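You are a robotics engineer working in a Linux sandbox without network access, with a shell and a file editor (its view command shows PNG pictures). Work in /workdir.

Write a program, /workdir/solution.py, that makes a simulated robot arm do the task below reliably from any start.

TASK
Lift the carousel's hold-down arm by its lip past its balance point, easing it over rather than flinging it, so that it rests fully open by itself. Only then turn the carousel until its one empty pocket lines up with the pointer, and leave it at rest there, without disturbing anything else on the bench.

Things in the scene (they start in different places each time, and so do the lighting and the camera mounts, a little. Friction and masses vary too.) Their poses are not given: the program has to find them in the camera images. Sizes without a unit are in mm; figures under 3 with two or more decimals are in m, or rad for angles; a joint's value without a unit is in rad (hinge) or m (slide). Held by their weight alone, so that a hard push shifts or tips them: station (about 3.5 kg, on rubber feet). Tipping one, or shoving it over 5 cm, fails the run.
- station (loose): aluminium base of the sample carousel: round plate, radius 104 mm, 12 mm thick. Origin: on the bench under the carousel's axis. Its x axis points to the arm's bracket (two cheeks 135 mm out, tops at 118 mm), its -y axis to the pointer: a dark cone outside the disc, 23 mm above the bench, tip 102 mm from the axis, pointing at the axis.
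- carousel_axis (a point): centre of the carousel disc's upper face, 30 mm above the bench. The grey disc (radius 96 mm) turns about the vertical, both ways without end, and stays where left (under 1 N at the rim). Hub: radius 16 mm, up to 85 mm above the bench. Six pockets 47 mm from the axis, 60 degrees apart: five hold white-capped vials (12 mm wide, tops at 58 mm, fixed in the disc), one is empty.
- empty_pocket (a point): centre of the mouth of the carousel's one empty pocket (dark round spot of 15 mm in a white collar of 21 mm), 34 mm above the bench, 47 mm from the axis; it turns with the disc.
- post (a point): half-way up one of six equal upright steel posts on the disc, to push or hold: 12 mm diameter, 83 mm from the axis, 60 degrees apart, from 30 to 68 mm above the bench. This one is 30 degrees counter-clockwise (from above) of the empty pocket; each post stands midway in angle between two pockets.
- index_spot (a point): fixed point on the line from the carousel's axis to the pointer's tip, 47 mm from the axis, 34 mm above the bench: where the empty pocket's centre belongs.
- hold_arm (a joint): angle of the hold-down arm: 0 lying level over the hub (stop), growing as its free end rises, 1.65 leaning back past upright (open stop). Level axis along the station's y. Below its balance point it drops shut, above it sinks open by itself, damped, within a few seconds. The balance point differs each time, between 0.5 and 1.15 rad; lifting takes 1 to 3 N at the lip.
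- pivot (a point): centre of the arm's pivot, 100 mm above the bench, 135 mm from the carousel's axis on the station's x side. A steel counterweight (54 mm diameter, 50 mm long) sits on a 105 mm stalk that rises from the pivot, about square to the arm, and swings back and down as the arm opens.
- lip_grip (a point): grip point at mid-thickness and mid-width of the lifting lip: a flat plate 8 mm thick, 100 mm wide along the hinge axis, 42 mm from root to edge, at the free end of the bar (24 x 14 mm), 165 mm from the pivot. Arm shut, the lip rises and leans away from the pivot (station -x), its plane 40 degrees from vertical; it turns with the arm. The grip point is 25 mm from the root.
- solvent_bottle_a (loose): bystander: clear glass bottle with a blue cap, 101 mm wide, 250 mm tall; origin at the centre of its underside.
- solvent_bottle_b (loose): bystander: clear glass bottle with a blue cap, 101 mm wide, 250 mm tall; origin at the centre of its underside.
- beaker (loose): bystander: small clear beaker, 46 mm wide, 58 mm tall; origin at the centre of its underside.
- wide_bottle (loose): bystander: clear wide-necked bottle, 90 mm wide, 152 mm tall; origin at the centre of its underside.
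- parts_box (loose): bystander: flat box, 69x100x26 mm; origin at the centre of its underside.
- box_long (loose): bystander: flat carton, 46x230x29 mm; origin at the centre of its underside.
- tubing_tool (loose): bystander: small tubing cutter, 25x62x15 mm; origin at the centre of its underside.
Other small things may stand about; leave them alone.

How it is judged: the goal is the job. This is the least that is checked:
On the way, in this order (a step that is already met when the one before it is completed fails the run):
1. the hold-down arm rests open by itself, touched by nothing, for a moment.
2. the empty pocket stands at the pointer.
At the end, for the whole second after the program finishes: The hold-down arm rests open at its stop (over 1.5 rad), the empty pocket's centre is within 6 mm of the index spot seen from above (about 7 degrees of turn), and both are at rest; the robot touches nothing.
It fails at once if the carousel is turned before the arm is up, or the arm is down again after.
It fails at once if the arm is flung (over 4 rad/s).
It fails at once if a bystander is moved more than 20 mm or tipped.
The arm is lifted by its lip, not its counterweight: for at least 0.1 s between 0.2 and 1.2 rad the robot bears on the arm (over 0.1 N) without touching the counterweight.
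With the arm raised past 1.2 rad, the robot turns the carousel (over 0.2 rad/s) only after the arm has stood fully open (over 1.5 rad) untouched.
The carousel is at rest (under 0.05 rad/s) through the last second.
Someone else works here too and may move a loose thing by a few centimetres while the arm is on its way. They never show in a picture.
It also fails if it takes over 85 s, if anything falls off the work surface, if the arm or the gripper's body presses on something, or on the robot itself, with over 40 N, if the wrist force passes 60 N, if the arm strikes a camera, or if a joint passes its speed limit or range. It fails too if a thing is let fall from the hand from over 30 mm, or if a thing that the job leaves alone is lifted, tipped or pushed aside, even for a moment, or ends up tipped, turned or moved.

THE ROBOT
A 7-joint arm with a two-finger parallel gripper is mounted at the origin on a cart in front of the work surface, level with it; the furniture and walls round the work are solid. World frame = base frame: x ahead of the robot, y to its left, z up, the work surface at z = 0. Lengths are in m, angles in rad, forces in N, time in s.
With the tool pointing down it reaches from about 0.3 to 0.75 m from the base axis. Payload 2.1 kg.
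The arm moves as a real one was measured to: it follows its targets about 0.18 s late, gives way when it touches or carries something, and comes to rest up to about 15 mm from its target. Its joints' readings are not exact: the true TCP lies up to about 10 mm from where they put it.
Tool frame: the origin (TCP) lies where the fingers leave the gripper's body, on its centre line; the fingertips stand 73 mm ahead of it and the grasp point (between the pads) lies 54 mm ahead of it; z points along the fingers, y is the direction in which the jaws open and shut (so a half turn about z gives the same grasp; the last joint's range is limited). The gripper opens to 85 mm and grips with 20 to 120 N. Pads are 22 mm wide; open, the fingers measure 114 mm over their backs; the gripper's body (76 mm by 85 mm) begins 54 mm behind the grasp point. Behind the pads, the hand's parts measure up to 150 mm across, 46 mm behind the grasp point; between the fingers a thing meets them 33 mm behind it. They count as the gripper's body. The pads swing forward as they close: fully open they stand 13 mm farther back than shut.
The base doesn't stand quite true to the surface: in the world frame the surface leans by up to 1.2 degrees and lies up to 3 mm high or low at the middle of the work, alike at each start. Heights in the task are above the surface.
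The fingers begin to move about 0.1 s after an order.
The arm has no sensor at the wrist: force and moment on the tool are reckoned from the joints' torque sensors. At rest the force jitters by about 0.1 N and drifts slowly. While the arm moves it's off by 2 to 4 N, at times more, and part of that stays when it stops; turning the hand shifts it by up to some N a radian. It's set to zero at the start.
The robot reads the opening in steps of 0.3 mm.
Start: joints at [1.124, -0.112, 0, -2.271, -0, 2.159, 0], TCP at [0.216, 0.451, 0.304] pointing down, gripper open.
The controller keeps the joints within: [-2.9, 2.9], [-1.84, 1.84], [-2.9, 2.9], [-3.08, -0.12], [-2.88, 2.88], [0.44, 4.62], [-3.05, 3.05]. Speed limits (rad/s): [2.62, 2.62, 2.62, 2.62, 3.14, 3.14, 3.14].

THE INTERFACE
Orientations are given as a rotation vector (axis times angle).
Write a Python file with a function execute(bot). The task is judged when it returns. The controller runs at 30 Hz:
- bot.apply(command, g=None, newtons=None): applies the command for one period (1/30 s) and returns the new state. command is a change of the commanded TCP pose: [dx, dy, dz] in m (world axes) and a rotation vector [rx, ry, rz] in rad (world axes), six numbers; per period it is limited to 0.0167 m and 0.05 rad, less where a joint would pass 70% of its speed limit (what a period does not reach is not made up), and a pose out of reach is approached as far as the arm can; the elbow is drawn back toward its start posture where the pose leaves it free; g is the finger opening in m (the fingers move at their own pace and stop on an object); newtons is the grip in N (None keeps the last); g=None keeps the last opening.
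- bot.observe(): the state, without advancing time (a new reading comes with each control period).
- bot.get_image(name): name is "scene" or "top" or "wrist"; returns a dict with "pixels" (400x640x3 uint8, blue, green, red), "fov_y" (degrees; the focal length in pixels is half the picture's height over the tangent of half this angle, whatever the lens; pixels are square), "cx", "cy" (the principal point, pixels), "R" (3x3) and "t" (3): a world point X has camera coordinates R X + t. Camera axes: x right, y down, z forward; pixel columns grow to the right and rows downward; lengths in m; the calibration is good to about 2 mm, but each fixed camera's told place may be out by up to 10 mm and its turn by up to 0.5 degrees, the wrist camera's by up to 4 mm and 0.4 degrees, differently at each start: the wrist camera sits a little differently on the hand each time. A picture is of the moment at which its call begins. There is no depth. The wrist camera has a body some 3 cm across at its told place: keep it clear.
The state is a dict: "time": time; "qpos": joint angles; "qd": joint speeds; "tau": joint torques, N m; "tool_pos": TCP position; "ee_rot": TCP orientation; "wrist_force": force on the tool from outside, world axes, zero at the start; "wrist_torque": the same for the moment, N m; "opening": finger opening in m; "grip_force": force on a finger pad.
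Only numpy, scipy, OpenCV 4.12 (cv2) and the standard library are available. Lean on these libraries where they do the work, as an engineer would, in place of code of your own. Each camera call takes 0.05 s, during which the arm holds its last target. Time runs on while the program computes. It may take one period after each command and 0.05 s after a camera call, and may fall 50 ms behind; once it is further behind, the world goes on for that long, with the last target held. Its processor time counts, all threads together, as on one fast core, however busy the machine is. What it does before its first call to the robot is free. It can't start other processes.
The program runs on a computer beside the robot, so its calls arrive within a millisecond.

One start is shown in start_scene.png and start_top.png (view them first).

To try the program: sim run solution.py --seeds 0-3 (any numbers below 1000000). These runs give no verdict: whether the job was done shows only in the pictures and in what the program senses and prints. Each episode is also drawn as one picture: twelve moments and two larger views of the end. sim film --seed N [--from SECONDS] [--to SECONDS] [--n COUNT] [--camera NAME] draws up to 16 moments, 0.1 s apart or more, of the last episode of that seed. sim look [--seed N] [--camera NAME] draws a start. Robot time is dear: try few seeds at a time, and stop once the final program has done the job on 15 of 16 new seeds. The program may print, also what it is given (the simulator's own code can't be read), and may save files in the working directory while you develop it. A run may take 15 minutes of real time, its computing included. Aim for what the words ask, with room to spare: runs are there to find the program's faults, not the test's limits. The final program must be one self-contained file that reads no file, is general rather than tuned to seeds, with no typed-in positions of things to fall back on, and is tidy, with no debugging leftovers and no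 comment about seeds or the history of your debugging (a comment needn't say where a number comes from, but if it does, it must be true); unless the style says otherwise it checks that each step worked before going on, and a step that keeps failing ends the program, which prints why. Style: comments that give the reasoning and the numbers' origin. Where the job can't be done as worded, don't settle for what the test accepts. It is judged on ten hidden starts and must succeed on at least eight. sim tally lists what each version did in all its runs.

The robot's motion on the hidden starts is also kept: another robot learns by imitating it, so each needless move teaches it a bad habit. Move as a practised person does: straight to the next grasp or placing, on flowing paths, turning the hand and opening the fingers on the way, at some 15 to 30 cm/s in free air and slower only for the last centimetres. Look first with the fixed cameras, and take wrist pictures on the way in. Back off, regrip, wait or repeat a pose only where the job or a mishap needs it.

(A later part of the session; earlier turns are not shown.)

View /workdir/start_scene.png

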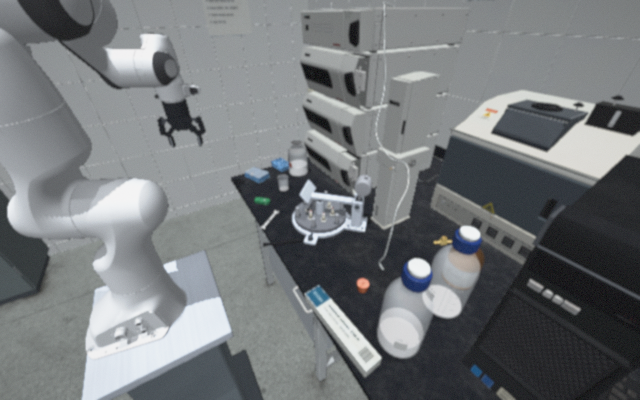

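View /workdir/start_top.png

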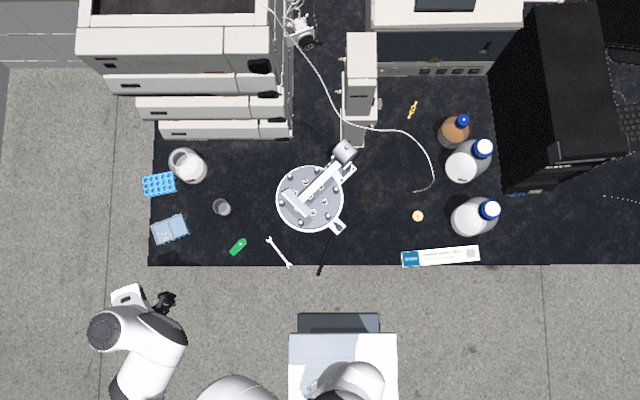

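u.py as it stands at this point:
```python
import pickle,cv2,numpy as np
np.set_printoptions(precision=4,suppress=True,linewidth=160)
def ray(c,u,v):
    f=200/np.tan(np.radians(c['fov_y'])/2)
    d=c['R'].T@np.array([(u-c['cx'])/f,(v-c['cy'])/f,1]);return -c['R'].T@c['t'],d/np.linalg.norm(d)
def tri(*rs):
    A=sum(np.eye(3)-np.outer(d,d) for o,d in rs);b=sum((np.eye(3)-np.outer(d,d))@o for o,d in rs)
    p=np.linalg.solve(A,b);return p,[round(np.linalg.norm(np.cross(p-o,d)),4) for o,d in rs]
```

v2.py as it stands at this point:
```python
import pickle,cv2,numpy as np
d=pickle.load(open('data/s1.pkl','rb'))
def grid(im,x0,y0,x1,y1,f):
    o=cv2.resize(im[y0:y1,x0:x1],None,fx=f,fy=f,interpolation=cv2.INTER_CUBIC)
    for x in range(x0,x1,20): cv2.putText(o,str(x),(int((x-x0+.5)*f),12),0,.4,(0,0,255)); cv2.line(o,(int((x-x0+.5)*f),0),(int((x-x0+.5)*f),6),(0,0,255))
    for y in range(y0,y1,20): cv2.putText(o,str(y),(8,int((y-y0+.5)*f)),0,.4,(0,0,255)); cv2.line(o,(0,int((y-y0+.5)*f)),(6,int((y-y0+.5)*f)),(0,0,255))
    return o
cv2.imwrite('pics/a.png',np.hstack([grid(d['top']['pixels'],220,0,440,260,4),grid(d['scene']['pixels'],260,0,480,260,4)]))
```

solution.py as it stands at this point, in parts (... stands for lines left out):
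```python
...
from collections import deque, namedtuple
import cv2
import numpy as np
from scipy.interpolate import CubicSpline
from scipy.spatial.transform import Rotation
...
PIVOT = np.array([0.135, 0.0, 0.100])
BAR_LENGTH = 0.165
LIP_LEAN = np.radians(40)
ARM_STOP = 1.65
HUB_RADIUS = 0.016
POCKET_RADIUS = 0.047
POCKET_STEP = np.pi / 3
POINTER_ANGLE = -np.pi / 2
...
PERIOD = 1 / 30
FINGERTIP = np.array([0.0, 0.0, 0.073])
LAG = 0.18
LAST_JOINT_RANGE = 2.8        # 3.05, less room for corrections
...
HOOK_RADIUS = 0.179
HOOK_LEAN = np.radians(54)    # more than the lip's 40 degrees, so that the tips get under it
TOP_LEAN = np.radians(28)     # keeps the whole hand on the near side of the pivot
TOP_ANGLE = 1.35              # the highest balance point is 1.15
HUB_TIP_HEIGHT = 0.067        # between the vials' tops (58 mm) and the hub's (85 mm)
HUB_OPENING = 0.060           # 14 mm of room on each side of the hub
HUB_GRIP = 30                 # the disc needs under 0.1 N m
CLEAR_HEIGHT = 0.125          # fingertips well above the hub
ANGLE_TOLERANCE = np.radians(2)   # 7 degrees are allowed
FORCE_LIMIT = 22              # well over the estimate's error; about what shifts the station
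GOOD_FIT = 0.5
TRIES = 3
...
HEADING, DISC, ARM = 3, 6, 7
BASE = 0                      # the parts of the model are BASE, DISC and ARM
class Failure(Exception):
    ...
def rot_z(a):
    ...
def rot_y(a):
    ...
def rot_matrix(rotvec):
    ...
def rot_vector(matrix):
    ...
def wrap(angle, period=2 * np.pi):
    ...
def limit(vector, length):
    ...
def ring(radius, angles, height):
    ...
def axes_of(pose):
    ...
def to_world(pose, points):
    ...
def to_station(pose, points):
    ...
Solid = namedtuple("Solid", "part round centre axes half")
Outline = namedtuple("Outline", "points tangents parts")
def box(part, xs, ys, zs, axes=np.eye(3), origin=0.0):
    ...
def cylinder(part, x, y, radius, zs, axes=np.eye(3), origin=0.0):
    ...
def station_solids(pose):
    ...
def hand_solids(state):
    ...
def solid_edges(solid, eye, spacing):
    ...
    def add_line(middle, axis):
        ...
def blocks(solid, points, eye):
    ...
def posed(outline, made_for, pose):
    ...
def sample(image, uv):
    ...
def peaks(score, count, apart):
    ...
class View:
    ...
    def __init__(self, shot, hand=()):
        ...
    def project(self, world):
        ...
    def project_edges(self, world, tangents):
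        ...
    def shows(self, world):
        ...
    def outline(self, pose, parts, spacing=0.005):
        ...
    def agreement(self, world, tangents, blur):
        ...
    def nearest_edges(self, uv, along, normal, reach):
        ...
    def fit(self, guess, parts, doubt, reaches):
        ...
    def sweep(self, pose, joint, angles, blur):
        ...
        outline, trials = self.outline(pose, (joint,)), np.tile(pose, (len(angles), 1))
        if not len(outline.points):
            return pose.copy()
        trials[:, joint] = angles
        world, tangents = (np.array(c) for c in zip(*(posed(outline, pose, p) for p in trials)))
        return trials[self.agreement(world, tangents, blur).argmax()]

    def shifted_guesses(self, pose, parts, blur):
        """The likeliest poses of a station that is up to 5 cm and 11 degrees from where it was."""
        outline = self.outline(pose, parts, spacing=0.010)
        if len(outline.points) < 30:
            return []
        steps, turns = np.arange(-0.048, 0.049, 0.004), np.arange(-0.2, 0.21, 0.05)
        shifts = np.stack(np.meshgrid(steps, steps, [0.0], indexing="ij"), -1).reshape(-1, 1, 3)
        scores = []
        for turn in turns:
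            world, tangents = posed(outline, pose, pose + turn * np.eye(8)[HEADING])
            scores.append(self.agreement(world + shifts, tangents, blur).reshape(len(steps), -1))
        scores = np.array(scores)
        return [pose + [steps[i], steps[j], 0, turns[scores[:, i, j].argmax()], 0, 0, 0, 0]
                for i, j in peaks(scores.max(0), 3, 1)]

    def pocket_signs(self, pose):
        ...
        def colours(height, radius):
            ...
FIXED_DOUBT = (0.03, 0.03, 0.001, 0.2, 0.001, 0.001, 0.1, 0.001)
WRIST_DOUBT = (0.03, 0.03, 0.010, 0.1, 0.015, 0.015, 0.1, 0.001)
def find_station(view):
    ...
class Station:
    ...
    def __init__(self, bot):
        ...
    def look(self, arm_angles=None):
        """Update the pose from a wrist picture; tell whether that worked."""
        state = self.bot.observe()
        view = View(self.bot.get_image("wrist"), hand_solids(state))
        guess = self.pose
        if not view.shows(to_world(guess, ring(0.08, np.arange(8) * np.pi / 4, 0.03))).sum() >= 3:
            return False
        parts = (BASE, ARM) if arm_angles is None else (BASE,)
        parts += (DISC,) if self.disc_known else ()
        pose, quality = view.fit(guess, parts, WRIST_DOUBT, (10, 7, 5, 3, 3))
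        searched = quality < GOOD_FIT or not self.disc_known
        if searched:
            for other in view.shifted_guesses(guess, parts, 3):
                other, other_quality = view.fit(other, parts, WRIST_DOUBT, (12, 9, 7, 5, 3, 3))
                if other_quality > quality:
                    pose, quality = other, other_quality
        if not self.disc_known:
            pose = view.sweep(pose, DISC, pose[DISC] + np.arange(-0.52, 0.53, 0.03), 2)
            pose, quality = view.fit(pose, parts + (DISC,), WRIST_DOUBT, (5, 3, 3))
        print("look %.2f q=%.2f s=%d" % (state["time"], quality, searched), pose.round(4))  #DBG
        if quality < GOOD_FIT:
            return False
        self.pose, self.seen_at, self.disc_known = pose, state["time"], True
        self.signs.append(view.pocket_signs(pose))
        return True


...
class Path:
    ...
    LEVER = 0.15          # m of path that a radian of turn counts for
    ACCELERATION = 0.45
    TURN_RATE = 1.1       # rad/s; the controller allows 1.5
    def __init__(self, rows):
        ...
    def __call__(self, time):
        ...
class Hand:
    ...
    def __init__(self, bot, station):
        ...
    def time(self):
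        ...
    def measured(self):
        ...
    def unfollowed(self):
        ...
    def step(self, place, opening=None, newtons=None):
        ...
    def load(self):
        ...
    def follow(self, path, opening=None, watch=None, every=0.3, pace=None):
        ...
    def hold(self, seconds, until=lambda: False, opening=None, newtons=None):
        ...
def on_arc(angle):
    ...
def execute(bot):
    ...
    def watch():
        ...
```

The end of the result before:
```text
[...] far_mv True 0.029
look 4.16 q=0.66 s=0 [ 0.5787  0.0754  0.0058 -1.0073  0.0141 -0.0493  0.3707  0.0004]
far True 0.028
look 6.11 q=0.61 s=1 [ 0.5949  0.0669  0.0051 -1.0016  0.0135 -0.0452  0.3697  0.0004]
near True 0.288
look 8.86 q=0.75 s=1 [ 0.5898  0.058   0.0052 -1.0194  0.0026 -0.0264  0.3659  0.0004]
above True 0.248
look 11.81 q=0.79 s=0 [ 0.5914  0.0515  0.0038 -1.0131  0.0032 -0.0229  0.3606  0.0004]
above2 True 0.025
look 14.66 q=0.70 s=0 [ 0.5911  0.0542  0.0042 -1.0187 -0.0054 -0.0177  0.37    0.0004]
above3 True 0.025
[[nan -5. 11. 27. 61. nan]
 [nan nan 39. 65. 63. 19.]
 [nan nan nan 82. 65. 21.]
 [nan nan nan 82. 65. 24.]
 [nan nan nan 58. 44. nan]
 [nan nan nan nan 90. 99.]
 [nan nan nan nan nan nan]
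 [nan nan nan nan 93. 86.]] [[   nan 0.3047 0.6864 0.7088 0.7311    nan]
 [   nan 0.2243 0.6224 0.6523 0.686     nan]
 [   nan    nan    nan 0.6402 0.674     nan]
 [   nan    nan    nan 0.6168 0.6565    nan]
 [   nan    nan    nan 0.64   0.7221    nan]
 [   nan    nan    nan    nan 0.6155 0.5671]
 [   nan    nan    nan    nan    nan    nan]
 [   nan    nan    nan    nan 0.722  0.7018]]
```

```bash
cd /workdir; python3 - <<'E'
s=open('solution.py').read()
s=s.replace('''    def shifted_guesses(self, pose, parts, blur):
        """The likeliest poses of a station that is up to 5 cm and 11 degrees from where it was."""''','''    def shifted_guesses(self, pose, parts, turns):
        """The likeliest poses of a station that is up to 5 cm and one of the turns from the pose."""''')
s=s.replace("steps, turns = np.arange(-0.048, 0.049, 0.004), np.arange(-0.2, 0.21, 0.05)","steps = np.arange(-0.048, 0.049, 0.004)")
s=s.replace("world + shifts, tangents, blur)","world + shifts, tangents, 3)")
a=s.index("        pose, quality = view.fit(guess, parts, WRIST_DOUBT, (10");b=s.index("        if not self.disc_known:\n")
s=s[:a]+'''
        def guesses():
            """Cheapest first, since the arm stalls while the program thinks."""
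            if self.disc_known:
                yield guess
            yield from view.shifted_guesses(guess, parts, [0.0])[:2]
            yield from view.shifted_guesses(guess, parts, np.arange(-0.2, 0.21, 0.05))

        for searched, start in enumerate(guesses()):
            pose, quality = view.fit(start, parts, WRIST_DOUBT, (10, 7, 5, 3, 3))
            if quality > GOOD_FIT:
                break
'''+s[b:]
open('solution.py','w').write(s)
E
cat > rec.txt <<'E'

_execute = execute
def execute(bot):
    import pickle, time, traceback
    np.set_printoptions(precision=4, suppress=True, linewidth=170)
    class Rec:
        log=[]; ims=[]
        def observe(s): return bot.observe()
        def apply(s,c,g=None,newtons=None):
            st=bot.apply(c,g=g,newtons=newtons); s.log.append((np.array(c),g,st)); return st
        def get_image(s,n):
            st=bot.observe(); c=bot.get_image(n); s.ims.append((n,c,st)); return c
    r=Rec()
    try: _execute(r)
    except Exception: print(traceback.format_exc())
    c=r.ims[0][1]; fn='/workdir/data/r_%d.pkl'%(abs(c['t'][0]*1e6+c['t'][1]*1e5)%100000)
    pickle.dump((r.log,r.ims),open(fn,'wb')); print(fn)
E
cat solution.py rec.txt > dev.py; sim run dev.py --seeds 1-2
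```

```text
seed 1: ran (16.66 s, 0.07 s of it while the program computed)
  peaks (forces smoothed over 0.04 s; joint_speed as a share of its limit): {'wrist_N': 11.57, 'joint_speed': 0.41}
  printed:
    look 1.03 q=0.80 s=0 [ 0.5521  0.1131  0.011  -0.5937  0.0172 -0.043  -0.3211  0.0002]
    look 1.36 q=0.76 s=0 [ 0.5521  0.1156  0.0107 -0.5884  0.0185 -0.0418 -0.3221  0.0003]
    look 1.68 q=0.71 s=0 [ 0.5513  0.1182  0.0099 -0.5858  0.021  -0.0401 -0.3195  0.0005]
    look 1.99 q=0.69 s=0 [ 0.5511  0.1185  0.0077 -0.5821  0.0213 -0.037  -0.3179  0.0005]
    look 2.31 q=0.67 s=0 [ 0.551   0.1177  0.0059 -0.5788  0.0205 -0.0294 -0.32    0.0006]
    look 2.62 q=0.66 s=0 [ 0.5501  0.1172  0.0056 -0.578   0.024  -0.0219 -0.3216  0.0008]
    look 2.94 q=0.65 s=0 [ 0.5499  0.1168  0.0063 -0.5787  0.0231 -0.0309 -0.321   0.0009]
    look 3.26 q=0.68 s=0 [ 0.5501  0.1163  0.0059 -0.5808  0.0185 -0.0359 -0.3213  0.0008]
    look 3.58 q=0.78 s=0 [ 0.5499  0.1163  0.0067 -0.5793  0.0249 -0.0388 -0.3226  0.    ]
    look 3.89 q=0.77 s=0 [ 0.55    0.1162  0.007  -0.5795  0.0262 -0.0395 -0.322   0.    ]
    look 4.21 q=0.76 s=0 [ 0.5505  0.1157  0.0066 -0.5816  0.0219 -0.0383 -0.3224  0.1774]
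    look 4.53 q=0.74 s=0 [ 0.5512  0.1151  0.0064 -0.5859  0.0184 -0.0405 -0.3182  0.4856]
    look 4.84 q=0.73 s=0 [ 0.5518  0.114   0.0061 -0.5859  0.0127 -0.0381 -0.3205  0.6952]
    look 5.16 q=0.73 s=0 [ 0.5525  0.1127  0.0058 -0.5875  0.0107 -0.0394 -0.3182  0.8851]
    look 5.47 q=0.73 s=0 [ 0.553   0.1116  0.0057 -0.5904  0.0094 -0.0376 -0.3191  1.0986]
    look 5.79 q=0.82 s=0 [ 0.5531  0.1105  0.0044 -0.592   0.0077 -0.0386 -0.3201  1.2655]
    look 6.12 q=0.81 s=0 [ 0.553   0.11    0.004  -0.5929  0.0043 -0.0393 -0.3228  1.5   ]
    look 6.42 q=0.78 s=0 [ 0.5531  0.1099  0.004  -0.593   0.0036 -0.0404 -0.3226  1.5   ]
    look 6.72 q=0.78 s=0 [ 0.5531  0.11    0.0042 -0.5937  0.0042 -0.04   -0.3222  1.5   ]
    look 7.06 q=0.79 s=0 [ 0.5531  0.11    0.0041 -0.5933  0.0038 -0.0402 -0.3228  1.5   ]
    look 7.36 q=0.79 s=0 [ 0.5531  0.11    0.0041 -0.5933  0.0035 -0.0403 -0.3228  1.5   ]
    look 7.66 q=0.79 s=0 [ 0.5531  0.1099  0.004  -0.5934  0.0032 -0.0399 -0.3224  1.5   ]
    look 8.04 q=0.79 s=0 [ 0.5533  0.1096  0.0039 -0.5933  0.0035 -0.0381 -0.318   1.65  ]
    look 8.36 q=0.76 s=0 [ 0.5532  0.1078  0.0044 -0.5963  0.0015 -0.0388 -0.3165  1.65  ]
    look 8.68 q=0.72 s=0 [ 0.5521  0.106   0.005  -0.598  -0.0029 -0.0371 -0.3161  1.65  ]
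    look 8.99 q=0.68 s=0 [ 0.5511  0.1062  0.0043 -0.5965 -0.0009 -0.0313 -0.318   1.65  ]
    look 9.31 q=0.69 s=0 [ 0.5503  0.1076  0.0041 -0.5936  0.0011 -0.0349 -0.3201  1.65  ]
    look 9.62 q=0.71 s=0 [ 0.5499  0.1083  0.0041 -0.5919  0.0034 -0.0348 -0.3197  1.65  ]
    [-0.0032 -0.0007  0.0021 -0.0007 -0.001  -0.    ] [0.0023 0.0023 0.0648]
    0.030667 [ 0.0008 -0.0039  0.0016 -0.0068 -0.0072 -0.0005]
    [[ nan  nan  11.  31.  46.   6.]
     [ nan  nan   8.  27.  45.   9.]
     [ nan  nan   8.  28.  49.   6.]
     [ nan  nan  nan  nan  32.   2.]
     [ nan  nan  nan  nan  23.   3.]
     [ nan  nan  nan  nan  51.   4.]
     [ nan  nan  nan  nan  68.  11.]
     [ nan  nan  nan  nan  64.   8.]
     [ nan  nan  nan  nan  82.  30.]
     [ nan  nan  nan  nan  89.  nan]
     [ nan  nan  nan  nan  90.  80.]
     [ 77.  nan  nan  40.  54.  92.]
     [ 93.  -5.  nan  42.  38.  96.]
     [ 93.   0.  nan  42.  94.  93.]
     [ 85.   0.  nan  41.  91.  81.]
     [ 85.   1.  nan  43.  90.  83.]
     [ 83.   0.  nan  nan  nan  82.]
     [ 83.   1.  nan  nan  nan  81.]
     [ 84.   0.  nan  nan  92.  80.]
     [ 83.   0.  nan  nan  92.  80.]
     [ 84.   0.  nan  nan  91.  78.]
     [ 87.   0.  nan  43.  91.  78.]
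     [ 77.   1.  nan  44.  90.  85.]
     [ 74.   0.  nan  42.  88.  84.]
     [ 85.   0.  nan  52.  98.  79.]
     [114.  nan  nan  54. 105. 100.]
     [108.  nan  nan  nan  97.  95.]
     [102.  nan  nan  nan  92.  89.]] [[ nan 0.23 0.52 0.55 0.52 0.51]
     [ nan  nan 0.58 0.64 0.59 0.58]
     [ nan  nan 0.69 0.72 0.7  0.7 ]
     [ nan  nan  nan  nan 0.66 0.66]
     [ nan  nan  nan  nan 0.62 0.61]
     [ nan  nan  nan  nan 0.58 0.57]
     [0.55  nan  nan  nan 0.56 0.56]
     [ nan  nan  nan  nan 0.56 0.56]
     [ nan  nan  nan  nan 0.56 0.56]
     [ nan  nan  nan  nan 0.56 0.56]
     [0.55  nan  nan  nan 0.58 0.55]
     [0.56  nan  nan 0.91 0.63 0.59]
     [0.62  nan  nan 0.87 0.69 0.68]
     [0.68 0.35  nan 0.89 0.85 0.81]
     [0.78 0.33  nan 0.86 0.85 0.88]
     [0.81 0.32  nan 0.83 0.78 0.87]
     [0.83 0.28  nan  nan  nan 0.83]
     [0.83 0.35  nan  nan  nan 0.83]
     [0.83 0.3   nan  nan  nan 0.83]
     [0.83 0.29  nan  nan  nan 0.84]
     [0.84 0.29  nan  nan  nan 0.83]
     [0.83 0.29  nan  nan  nan 0.83]
     [0.84 0.4   nan 0.82 0.72 0.83]
     [0.82 0.32  nan 0.83 0.78 0.88]
     [0.88 0.4  0.74 0.83 0.89 0.93]
     [0.8   nan  nan 0.83 0.82 0.9 ]
     [0.69  nan  nan  nan 0.69 0.86]
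     [0.64  nan  nan  nan 0.6  0.82]]
    1 -2.2982487370127247
    look 10.86 q=0.72 s=0 [ 0.5497  0.1088  0.0041 -0.5904  0.0052 -0.0362 -0.3282  1.65  ]
    look 13.74 q=0.78 s=0 [ 0.5449  0.1049  0.004  -0.6164 -0.0096 -0.0323 -2.6326  1.65  ]
    0.014558465951755473 [ 0.0021  0.004   0.0016 -0.0089 -0.0004  0.0301]
    look 15.26 q=0.78 s=0 [ 0.5453  0.1034  0.0041 -0.6167 -0.0079 -0.0308 -2.6355  1.65  ]
    0.01752342618071623
    /workdir/data/r_22197.pkl
seed 2: ran (17.56 s, 0.06 s of it while the program computed)
  peaks (forces smoothed over 0.04 s; joint_speed as a share of its limit): {'wrist_N': 10.89, 'joint_speed': 0.36}; upsets: ['station was moved 19 mm at 2.2 s']
  printed:
    look 1.03 q=0.64 s=0 [ 0.5724  0.0712  0.0102 -1.0152  0.0079 -0.0423  0.3639  0.0004]
    look 1.35 q=0.64 s=0 [ 0.5757  0.0731  0.0093 -1.0127  0.014  -0.0461  0.3654  0.0006]
    look 1.67 q=0.63 s=0 [ 0.5784  0.0746  0.008  -1.0054  0.0152 -0.05    0.3654  0.0008]
    look 1.98 q=0.67 s=0 [ 0.5792  0.0756  0.0064 -0.9981  0.0158 -0.0509  0.3642  0.0008]
    look 2.30 q=0.67 s=1 [ 0.5954  0.067   0.005  -0.9949  0.0189 -0.043   0.3604  0.001 ]
    look 2.61 q=0.62 s=0 [ 0.595   0.0667  0.004  -0.9947  0.0191 -0.0364  0.3599  0.001 ]
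    look 2.92 q=0.60 s=0 [ 0.5939  0.0667  0.0035 -0.9966  0.0221 -0.0315  0.362   0.0011]
    look 3.24 q=0.56 s=0 [ 0.593   0.0673  0.0051 -0.9994  0.0225 -0.0373  0.362   0.0012]
    look 3.56 q=0.72 s=0 [ 0.5931  0.0668  0.005  -0.9997  0.0186 -0.046   0.3678  0.    ]
    look 3.88 q=0.68 s=0 [ 0.5933  0.0668  0.005  -0.9995  0.0182 -0.0476  0.3701  0.    ]
    look 4.19 q=0.65 s=0 [ 0.5936  0.0668  0.0051 -1.0006  0.0174 -0.0469  0.3711  0.0906]
    look 4.51 q=0.67 s=0 [ 0.594   0.0662  0.005  -1.0014  0.0125 -0.0505  0.3672  0.2961]
    look 4.83 q=0.78 s=0 [ 0.5944  0.0657  0.0052 -1.0052  0.013  -0.0479  0.3692  0.5314]
    look 5.14 q=0.79 s=0 [ 0.5946  0.0646  0.0048 -1.0082  0.0101 -0.0417  0.3677  0.7274]
    look 5.46 q=0.74 s=0 [ 0.5949  0.0635  0.0047 -1.0113  0.0055 -0.0406  0.3656  0.9124]
    look 5.78 q=0.69 s=0 [ 0.595   0.0624  0.0046 -1.013   0.0027 -0.0395  0.3692  1.1266]
    look 6.09 q=0.72 s=0 [ 0.5948  0.0616  0.0037 -1.0147  0.0036 -0.0421  0.3663  1.2982]
    look 6.39 q=0.72 s=0 [ 0.5946  0.0616  0.0034 -1.0161  0.0006 -0.0414  0.3706  1.5   ]
    look 6.69 q=0.70 s=0 [ 0.5945  0.0616  0.0034 -1.0167  0.0002 -0.0405  0.3711  1.5   ]
    look 6.99 q=0.70 s=0 [ 0.5945  0.0616  0.0034 -1.0168  0.0006 -0.0398  0.3713  1.5   ]
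    look 7.29 q=0.69 s=0 [ 0.5945  0.0616  0.0034 -1.0168  0.0006 -0.0396  0.3708  1.5   ]
    look 7.62 q=0.69 s=0 [ 0.5945  0.0616  0.0033 -1.0168  0.0004 -0.0397  0.3715  1.5   ]
    look 7.92 q=0.69 s=0 [ 0.5945  0.0616  0.0034 -1.0168  0.0001 -0.0403  0.3712  1.5   ]
    look 8.28 q=0.71 s=0 [ 0.5945  0.0618  0.0035 -1.0169  0.0013 -0.0393  0.3709  1.65  ]
    look 8.59 q=0.69 s=0 [ 0.5929  0.0616  0.0047 -1.0193  0.0011 -0.0419  0.3713  1.65  ]
    look 8.91 q=0.72 s=0 [ 0.5905  0.0598  0.004  -1.0188 -0.0018 -0.036   0.369   1.65  ]
    look 9.22 q=0.70 s=0 [ 0.5896  0.0596  0.0034 -1.0167 -0.0003 -0.0305  0.3707  1.65  ]
    look 9.54 q=0.71 s=0 [ 0.5892  0.0606  0.0031 -1.0148 -0.0009 -0.0298  0.3694  1.65  ]
    look 9.86 q=0.74 s=0 [ 0.5889  0.0613  0.0031 -1.0146 -0.0019 -0.0309  0.3663  1.65  ]
    [-0.0005 -0.0006  0.0022 -0.0049 -0.0002 -0.0051] [-0.0002  0.0007  0.0648]
    0.031004 [-0.0011 -0.0001  0.002  -0.0092  0.0015 -0.0023]
    [[ nan  -9.   6.   8.  40.  nan]
     [ nan  -6.   5.   6.  40.  nan]
     [ nan  -9.   7.   7.  41.  nan]
     [ nan  -9.   6.  11.  23.  nan]
     [ nan  nan  nan   1.  11.   1.]
     [ nan  nan  nan   5.   7.  nan]
     [ nan  nan  nan  47.  13.  nan]
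     [ nan  nan  nan  85.  43.  nan]
     [ nan  nan  nan  45.  43.  nan]
     [ nan  nan  nan  47.  58.  nan]
     [ nan  nan  nan  50.  42.  nan]
     [ 33.  nan  nan  49.  49.  27.]
     [ 69.  nan  nan 109.  54.  47.]
     [ 86.  nan  nan 106.  85.  98.]
     [ 90.  nan  nan  93.  99.  98.]
     [ 84.  nan  99.  97.  80.  86.]
     [ 76.  nan  91.  90.  72.  75.]
     [ 79.  nan  97.  nan  82.  71.]
     [ 77.  nan  96.  nan  81.  71.]
     [ 78.  nan  96.  nan  80.  73.]
     [ 76.  nan  97.  nan  81.  68.]
     [ 77.  nan  96.  nan  82.  66.]
     [ 76.  -1.  97.  nan  81.  68.]
     [ 73.  -1.  96.  94.  81.  66.]
     [ 60.  -1.  73.  71.  51.  56.]
     [ 80.  -1.  93.  92.  72.  79.]
     [ nan  nan  nan 123. 110. 100.]
     [ nan  nan  nan 128.  58.  69.]
     [ nan  nan  nan 122.  55.  55.]] [[ nan 0.3   nan 0.59 0.7  0.6 ]
     [ nan 0.36  nan 0.74 0.76 0.72]
     [ nan 0.33  nan 0.78 0.79 0.77]
     [ nan 0.24  nan 0.74 0.77 0.73]
     [ nan  nan  nan 0.71 0.75 0.66]
     [ nan  nan  nan 0.66 0.73 0.62]
     [ nan  nan  nan 0.61 0.72 0.58]
     [ nan  nan  nan 0.68 0.71 0.61]
     [ nan  nan  nan 0.69 0.7  0.62]
     [ nan  nan  nan 0.56 0.67  nan]
     [ nan  nan  nan 0.58 0.66 0.72]
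     [ nan  nan  nan 0.95 0.89 0.64]
     [ nan  nan  nan 0.72 0.99 0.66]
     [0.56  nan  nan 0.75 0.71 0.63]
     [0.54  nan  nan 0.69 0.79 0.69]
     [0.6   nan 0.47 0.59 0.79 0.75]
     [0.54  nan 0.35 0.46 0.6  0.69]
     [0.58  nan 0.34  nan 0.53 0.69]
     [0.58  nan 0.33  nan 0.53 0.7 ]
     [0.58  nan 0.33  nan 0.53 0.71]
     [0.57  nan 0.33  nan 0.53 0.71]
     [0.58  nan 0.33  nan 0.52 0.7 ]
     [0.57 0.25 0.33  nan 0.54 0.71]
     [0.57 0.25 0.34  nan 0.54 0.71]
     [0.61 0.23 0.42 0.51 0.67 0.77]
     [0.59 0.26 0.45 0.59 0.8  0.78]
     [ nan  nan  nan 0.49 0.73 0.75]
     [ nan  nan  nan 0.42 0.46 0.57]
     [ nan  nan  nan 0.4  0.45 0.75]]
    1 -2.984334563033013
    look 11.12 q=0.72 s=0 [ 0.5887  0.062   0.0032 -1.0144 -0.0013 -0.0312  0.3692  1.65  ]
    look 14.64 q=0.79 s=1 [ 0.5841  0.055   0.0033 -1.0116 -0.0068 -0.0286 -2.65    1.65  ]
    0.03197724179059325 [ 0.0057  0.0049  0.0021 -0.0078 -0.0044  0.0322]
    look 16.16 q=0.78 s=0 [ 0.5846  0.0536  0.0028 -1.0136 -0.0083 -0.0334 -2.6504  1.65  ]
    0.03237206956629102
    /workdir/data/r_31799.pkl
seed 1 drawn, picture: /workdir/pics/film_12_1.png
seed 2 drawn, picture: /workdir/pics/film_12_2.png
2 run
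```

View /workdir/pics/film_12_2.png

```bash
cd /workdir; cat > mont.py <<'E'
from u import *
import sys
log,ims=pickle.load(open(sys.argv[1],'rb'));t0,t1=float(sys.argv[2]),float(sys.argv[3]);n=int(sys.argv[4])
L=[]
sel=[i for i in ims if t0<=i[2]['time']<=t1 and (len(sys.argv)<6 or i[0]==sys.argv[5])]
for k in np.unique(np.linspace(0,len(sel)-1,n).round().astype(int)):
    nm,c,st=sel[k];im=c['pixels'].copy()
    if nm=='scene':im=cv2.resize(im[100:260,210:466],(640,400),interpolation=cv2.INTER_CUBIC)
    cv2.putText(im,f'{st["time"]:.2f}',(5,20),0,.6,(0,0,255),2);L.append(im)
while len(L)%3:L.append(L[0]*0)
cv2.imwrite('pics/a.png',np.vstack([np.hstack(L[i:i+3]) for i in range(0,len(L),3)]))
E
python3 mont.py data/r_31799.pkl 2.5 17 15
cat > lg.py <<'E'
from u import *
import sys
log,ims=pickle.load(open(sys.argv[1],'rb'))
for i in range(3,len(log),int(sys.argv[2])):
    c,g,s=log[i];p=log[i-3][2];print('%.2f'%s['time'],s['tool_pos'].round(3),'v=%.2f'%(np.linalg.norm(s['tool_pos']-p['tool_pos'])/(s['time']-p['time'])),s['wrist_force'].round(1),s['qpos'].round(2),round(s['opening'],3),round(s['grip_force']))
E
python3 lg.py data/r_31799.pkl 6
```

View /workdir/pics/a.png

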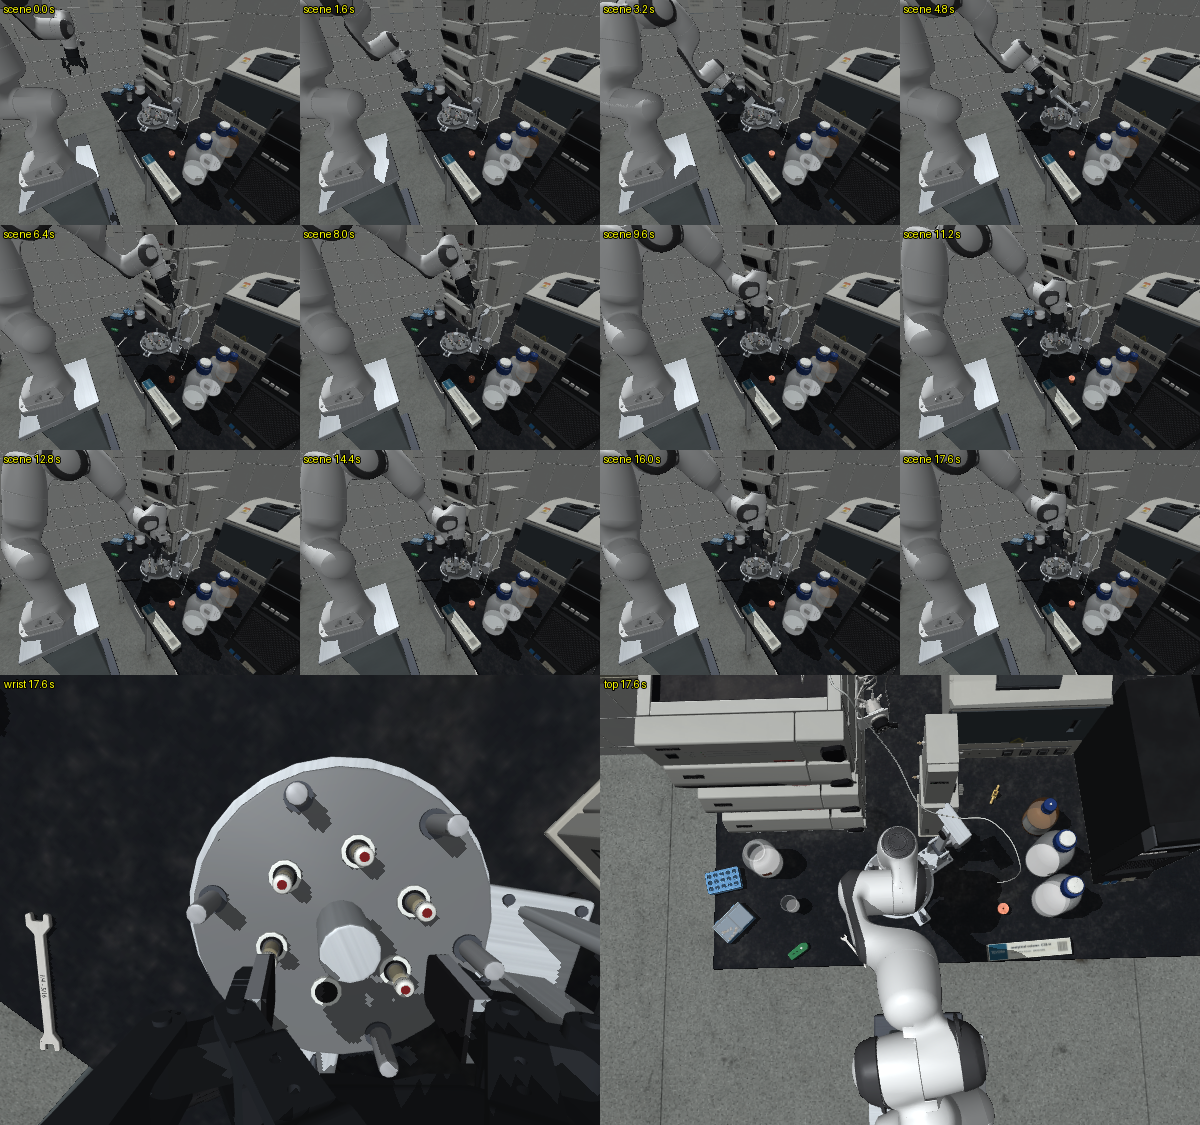

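```text
0.23 [0.216 0.451 0.305] v=0.00 [-0.1 -0.1 -0.2] [ 1.12 -0.11 -0.   -2.27 -0.    2.16  0.  ] 0.082 0
0.48 [0.223 0.447 0.304] v=0.05 [0.1 0.6 0.3] [ 1.12 -0.11 -0.   -2.27 -0.02  2.15  0.02] 0.047 0
0.68 [0.242 0.432 0.298] v=0.15 [ 0.3  0.5 -0.1] [ 1.09 -0.1  -0.01 -2.26 -0.08  2.13  0.09] 0.015 0
0.93 [0.285 0.41  0.289] v=0.20 [-1.4 -1.8 -0.4] [ 1.06 -0.05 -0.03 -2.23 -0.22  2.08  0.23] 0.0 0
1.18 [0.333 0.385 0.273] v=0.22 [-2.  -1.1  1.7] [ 1.03  0.03 -0.06 -2.17 -0.37  2.03  0.39] 0.0 0
1.43 [0.374 0.355 0.255] v=0.22 [ 0.7 -1.8 -0.3] [ 1.01  0.1  -0.1  -2.15 -0.55  1.99  0.57] 0.0 0
1.63 [0.402 0.33  0.24 ] v=0.22 [-2.5 -1.4  0.9] [ 1.01  0.15 -0.13 -2.15 -0.67  1.98  0.68] 0.0 0
1.88 [0.436 0.294 0.214] v=0.21 [-1.1 -0.3  1.2] [ 0.99  0.23 -0.18 -2.15 -0.82  1.98  0.8 ] 0.0 0
2.13 [0.46  0.259 0.185] v=0.20 [-2.2 -0.2  0.6] [ 0.98  0.31 -0.22 -2.17 -0.95  1.99  0.88] 0.0 0
2.44 [0.477 0.227 0.162] v=0.13 [-1.6 -1.   0.5] [ 0.96  0.35 -0.26 -2.2  -1.05  2.05  0.93] 0.0 0
2.69 [0.492 0.208 0.157] v=0.11 [-1.5 -0.7  2.2] [ 0.93  0.36 -0.29 -2.21 -1.1   2.1   0.94] 0.0 0
2.89 [0.507 0.189 0.152] v=0.12 [-1.8  0.1  0.3] [ 0.9   0.37 -0.31 -2.21 -1.13  2.15  0.94] 0.0 0
3.14 [0.517 0.173 0.143] v=0.07 [-0.8 -0.8  0.5] [ 0.86  0.39 -0.32 -2.21 -1.15  2.2   0.94] 0.0 0
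3.39 [0.522 0.163 0.136] v=0.05 [ 0.4 -0.9  1.5] [ 0.84  0.4  -0.33 -2.21 -1.17  2.23  0.93] 0.0 0
3.64 [0.526 0.155 0.136] v=0.04 [ 0.  -1.3  2.7] [ 0.83  0.4  -0.34 -2.21 -1.17  2.24  0.91] 0.0 0
3.84 [0.529 0.15  0.14 ] v=0.04 [-1.4 -0.4  2.3] [ 0.82  0.4  -0.34 -2.21 -1.18  2.24  0.9 ] 0.0 0
4.09 [0.535 0.15  0.155] v=0.07 [-2.3 -0.8  0.6] [ 0.82  0.36 -0.34 -2.21 -1.18  2.24  0.87] -0.0 1
4.34 [0.541 0.148 0.181] v=0.12 [-1.2  0.4  0.2] [ 0.8   0.31 -0.34 -2.21 -1.16  2.24  0.8 ] -0.0 1
4.59 [0.547 0.138 0.214] v=0.15 [-0.6  1.4  1.9] [ 0.77  0.22 -0.34 -2.22 -1.09  2.25  0.69] -0.0 0
4.79 [0.549 0.127 0.241] v=0.15 [ 0.7  0.2 -0. ] [ 0.74  0.15 -0.34 -2.22 -1.04  2.25  0.59] -0.0 0
5.04 [0.552 0.109 0.27 ] v=0.13 [-1.1  0.6 -0. ] [ 0.69  0.08 -0.34 -2.23 -0.96  2.26  0.46] -0.0 0
5.29 [0.556 0.086 0.292] v=0.12 [-2.1  0.3  0.3] [ 0.63  0.03 -0.34 -2.23 -0.88  2.28  0.33] -0.0 0
5.54 [0.569 0.062 0.314] v=0.15 [-2.2 -0.8  1.2] [ 0.57  0.01 -0.34 -2.19 -0.78  2.29  0.18] -0.0 0
5.74 [0.581 0.044 0.33 ] v=0.14 [-0.9 -1.5  1.6] [ 0.53  0.01 -0.34 -2.14 -0.7   2.29  0.07] -0.0 0
5.99 [0.597 0.023 0.345] v=0.11 [-2.1 -0.3  1.6] [ 0.47  0.03 -0.34 -2.09 -0.61  2.29 -0.05] -0.0 0
6.24 [0.611 0.007 0.347] v=0.08 [ 0.3 -1.4  1. ] [ 0.43  0.07 -0.34 -2.03 -0.56  2.29 -0.12] -0.0 0
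6.54 [0.616 0.009 0.342] v=0.02 [-0.6 -2.   0.4] [ 0.42  0.09 -0.32 -2.02 -0.55  2.29 -0.13] -0.0 0
6.84 [0.616 0.01  0.342] v=0.00 [-0.7 -1.8  0.3] [ 0.4   0.09 -0.3  -2.02 -0.55  2.29 -0.13] -0.0 0
7.14 [0.616 0.009 0.342] v=0.00 [-0.7 -1.7  0.6] [ 0.39  0.09 -0.29 -2.02 -0.55  2.29 -0.13] -0.0 0
7.44 [0.616 0.009 0.341] v=0.00 [-1.2 -1.5  0.6] [ 0.37  0.09 -0.28 -2.02 -0.55  2.29 -0.13] -0.0 0
7.74 [0.616 0.01  0.341] v=0.00 [-1.3 -1.6  0.4] [ 0.36  0.09 -0.26 -2.02 -0.55  2.29 -0.13] -0.0 0
8.04 [0.616 0.01  0.342] v=0.00 [-0.9 -1.6  0.4] [ 0.35  0.09 -0.25 -2.02 -0.55  2.29 -0.12] -0.0 0
8.24 [0.616 0.011 0.343] v=0.01 [-1.5 -1.7  0.5] [ 0.34  0.09 -0.24 -2.02 -0.55  2.29 -0.12] 0.023 0
8.49 [0.611 0.023 0.338] v=0.09 [ 0.7 -2.9  0.5] [ 0.33  0.09 -0.21 -2.02 -0.48  2.27 -0.13] 0.059 0
8.74 [0.595 0.046 0.321] v=0.13 [ 0.3 -2.   0.6] [ 0.31  0.09 -0.19 -2.03 -0.28  2.24 -0.23] 0.06 0
8.99 [0.579 0.057 0.283] v=0.18 [-0.5 -1.1  1. ] [ 0.28  0.12 -0.16 -2.06 -0.09  2.25 -0.37] 0.06 0
9.19 [0.578 0.058 0.245] v=0.20 [-1.1 -3.1 -0.2] [ 0.25  0.18 -0.15 -2.08 -0.    2.29 -0.44] 0.06 0
9.44 [0.582 0.059 0.201] v=0.15 [-0.8 -2.4  0.4] [ 0.23  0.26 -0.13 -2.09  0.04  2.37 -0.48] 0.06 0
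9.69 [0.585 0.06  0.176] v=0.09 [-0.9 -1.8  1.1] [ 0.21  0.31 -0.11 -2.09  0.05  2.42 -0.49] 0.06 0
9.94 [0.585 0.061 0.16 ] v=0.06 [-1.4 -1.9 -1. ] [ 0.2   0.34 -0.1  -2.1   0.05  2.46 -0.49] 0.06 0
10.14 [0.585 0.061 0.149] v=0.06 [-0.4 -2.  -1.2] [ 0.2   0.36 -0.09 -2.1   0.05  2.49 -0.49] 0.06 0
10.39 [0.585 0.062 0.141] v=0.02 [-0.5 -2.2 -1.1] [ 0.19  0.37 -0.09 -2.1   0.05  2.51 -0.49] 0.06 0
10.59 [0.585 0.062 0.141] v=0.00 [-0.6 -2.5 -1. ] [ 0.19  0.37 -0.08 -2.1   0.05  2.51 -0.49] 0.06 0
10.79 [0.585 0.062 0.141] v=0.00 [-0.4 -2.5 -1.1] [ 0.18  0.37 -0.08 -2.1   0.05  2.51 -0.49] 0.037 0
10.99 [0.586 0.061 0.141] v=0.00 [-1.6 -3.7  1.4] [ 0.18  0.37 -0.07 -2.1   0.05  2.51 -0.49] 0.031 31
11.24 [0.586 0.061 0.141] v=0.00 [-2.  -3.6  1.8] [ 0.17  0.37 -0.07 -2.1   0.05  2.51 -0.49] 0.031 31
11.44 [0.586 0.061 0.141] v=0.00 [-2.1 -3.7  1.4] [ 0.17  0.37 -0.07 -2.1   0.05  2.51 -0.48] 0.031 31
11.64 [0.586 0.06  0.141] v=0.00 [-0.7 -1.7 -2.1] [ 0.17  0.37 -0.07 -2.1   0.05  2.51 -0.36] 0.031 31
11.84 [0.586 0.059 0.141] v=0.00 [ 1.3 -1.6 -1.8] [ 0.18  0.37 -0.08 -2.1   0.06  2.51 -0.16] 0.031 31
12.04 [0.586 0.059 0.141] v=0.00 [ 0.2 -2.6 -1. ] [ 0.21  0.38 -0.11 -2.1   0.08  2.51  0.06] 0.031 31
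12.24 [0.586 0.058 0.141] v=0.00 [-1.4 -2.  -1.9] [ 0.24  0.38 -0.14 -2.1   0.09  2.51  0.28] 0.031 31
12.44 [0.586 0.057 0.141] v=0.00 [-1.8 -2.9 -0.8] [ 0.26  0.38 -0.17 -2.11  0.11  2.51  0.5 ] 0.031 31
12.64 [0.585 0.056 0.141] v=0.00 [-4.3 -3.7 -0.2] [ 0.28  0.38 -0.19 -2.11  0.12  2.51  0.71] 0.031 31
12.84 [0.584 0.056 0.141] v=0.00 [-6.4 -3.1  1.9] [ 0.3   0.38 -0.21 -2.11  0.13  2.51  0.93] 0.031 31
13.04 [0.584 0.055 0.141] v=0.00 [-5.6 -2.3  0.6] [ 0.32  0.38 -0.23 -2.11  0.14  2.51  1.14] 0.031 31
13.24 [0.583 0.055 0.141] v=0.00 [-7.8 -2.9  2. ] [ 0.34  0.38 -0.24 -2.11  0.15  2.51  1.35] 0.031 31
13.44 [0.582 0.055 0.141] v=0.00 [-9.  -3.   2.9] [ 0.35  0.38 -0.26 -2.12  0.16  2.51  1.56] 0.031 31
13.64 [0.581 0.055 0.141] v=0.00 [-7.9 -0.8  3.2] [ 0.37  0.38 -0.28 -2.12  0.17  2.51  1.78] 0.031 31
13.84 [0.581 0.055 0.141] v=0.00 [-7.7 -1.8  2.5] [ 0.38  0.38 -0.29 -2.12  0.18  2.5   1.99] 0.031 31
14.04 [0.58  0.056 0.141] v=0.00 [-9.6 -0.   2.4] [ 0.4   0.38 -0.3  -2.12  0.19  2.5   2.2 ] 0.031 31
14.24 [0.579 0.056 0.141] v=0.00 [-9.4  0.4  5.5] [ 0.4   0.38 -0.31 -2.12  0.19  2.5   2.36] 0.031 31
14.44 [0.579 0.056 0.141] v=0.00 [-9.7  0.4  6.1] [ 0.4   0.38 -0.31 -2.12  0.19  2.5   2.42] 0.031 31
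14.64 [0.579 0.056 0.141] v=0.00 [-7.9 -0.5  5.7] [ 0.4   0.38 -0.3  -2.12  0.19  2.5   2.43] 0.031 32
14.89 [0.579 0.058 0.14 ] v=0.02 [-1.6  1.9 -0.2] [ 0.37  0.38 -0.27 -2.12  0.19  2.5   2.43] 0.044 0
15.09 [0.579 0.063 0.139] v=0.02 [-3.1  3.1 -0.1] [ 0.35  0.38 -0.25 -2.12  0.18  2.51  2.43] 0.06 0
15.29 [0.579 0.063 0.138] v=0.01 [-3.   2.6 -0. ] [ 0.33  0.38 -0.23 -2.12  0.17  2.51  2.43] 0.06 0
15.49 [0.581 0.063 0.142] v=0.04 [-3.   3.4  0.6] [ 0.32  0.37 -0.21 -2.12  0.15  2.51  2.43] 0.06 0
15.69 [0.583 0.063 0.164] v=0.13 [-2.9  1.7 -0.4] [ 0.31  0.33 -0.21 -2.12  0.13  2.47  2.43] 0.06 0
15.89 [0.582 0.063 0.189] v=0.11 [-3.1  3.2  0.8] [ 0.3   0.28 -0.2  -2.11  0.11  2.43  2.44] 0.06 0
16.09 [0.582 0.063 0.196] v=0.01 [-3.5  2.7  1.4] [ 0.28  0.26 -0.18 -2.11  0.11  2.42  2.45] 0.06 0
```

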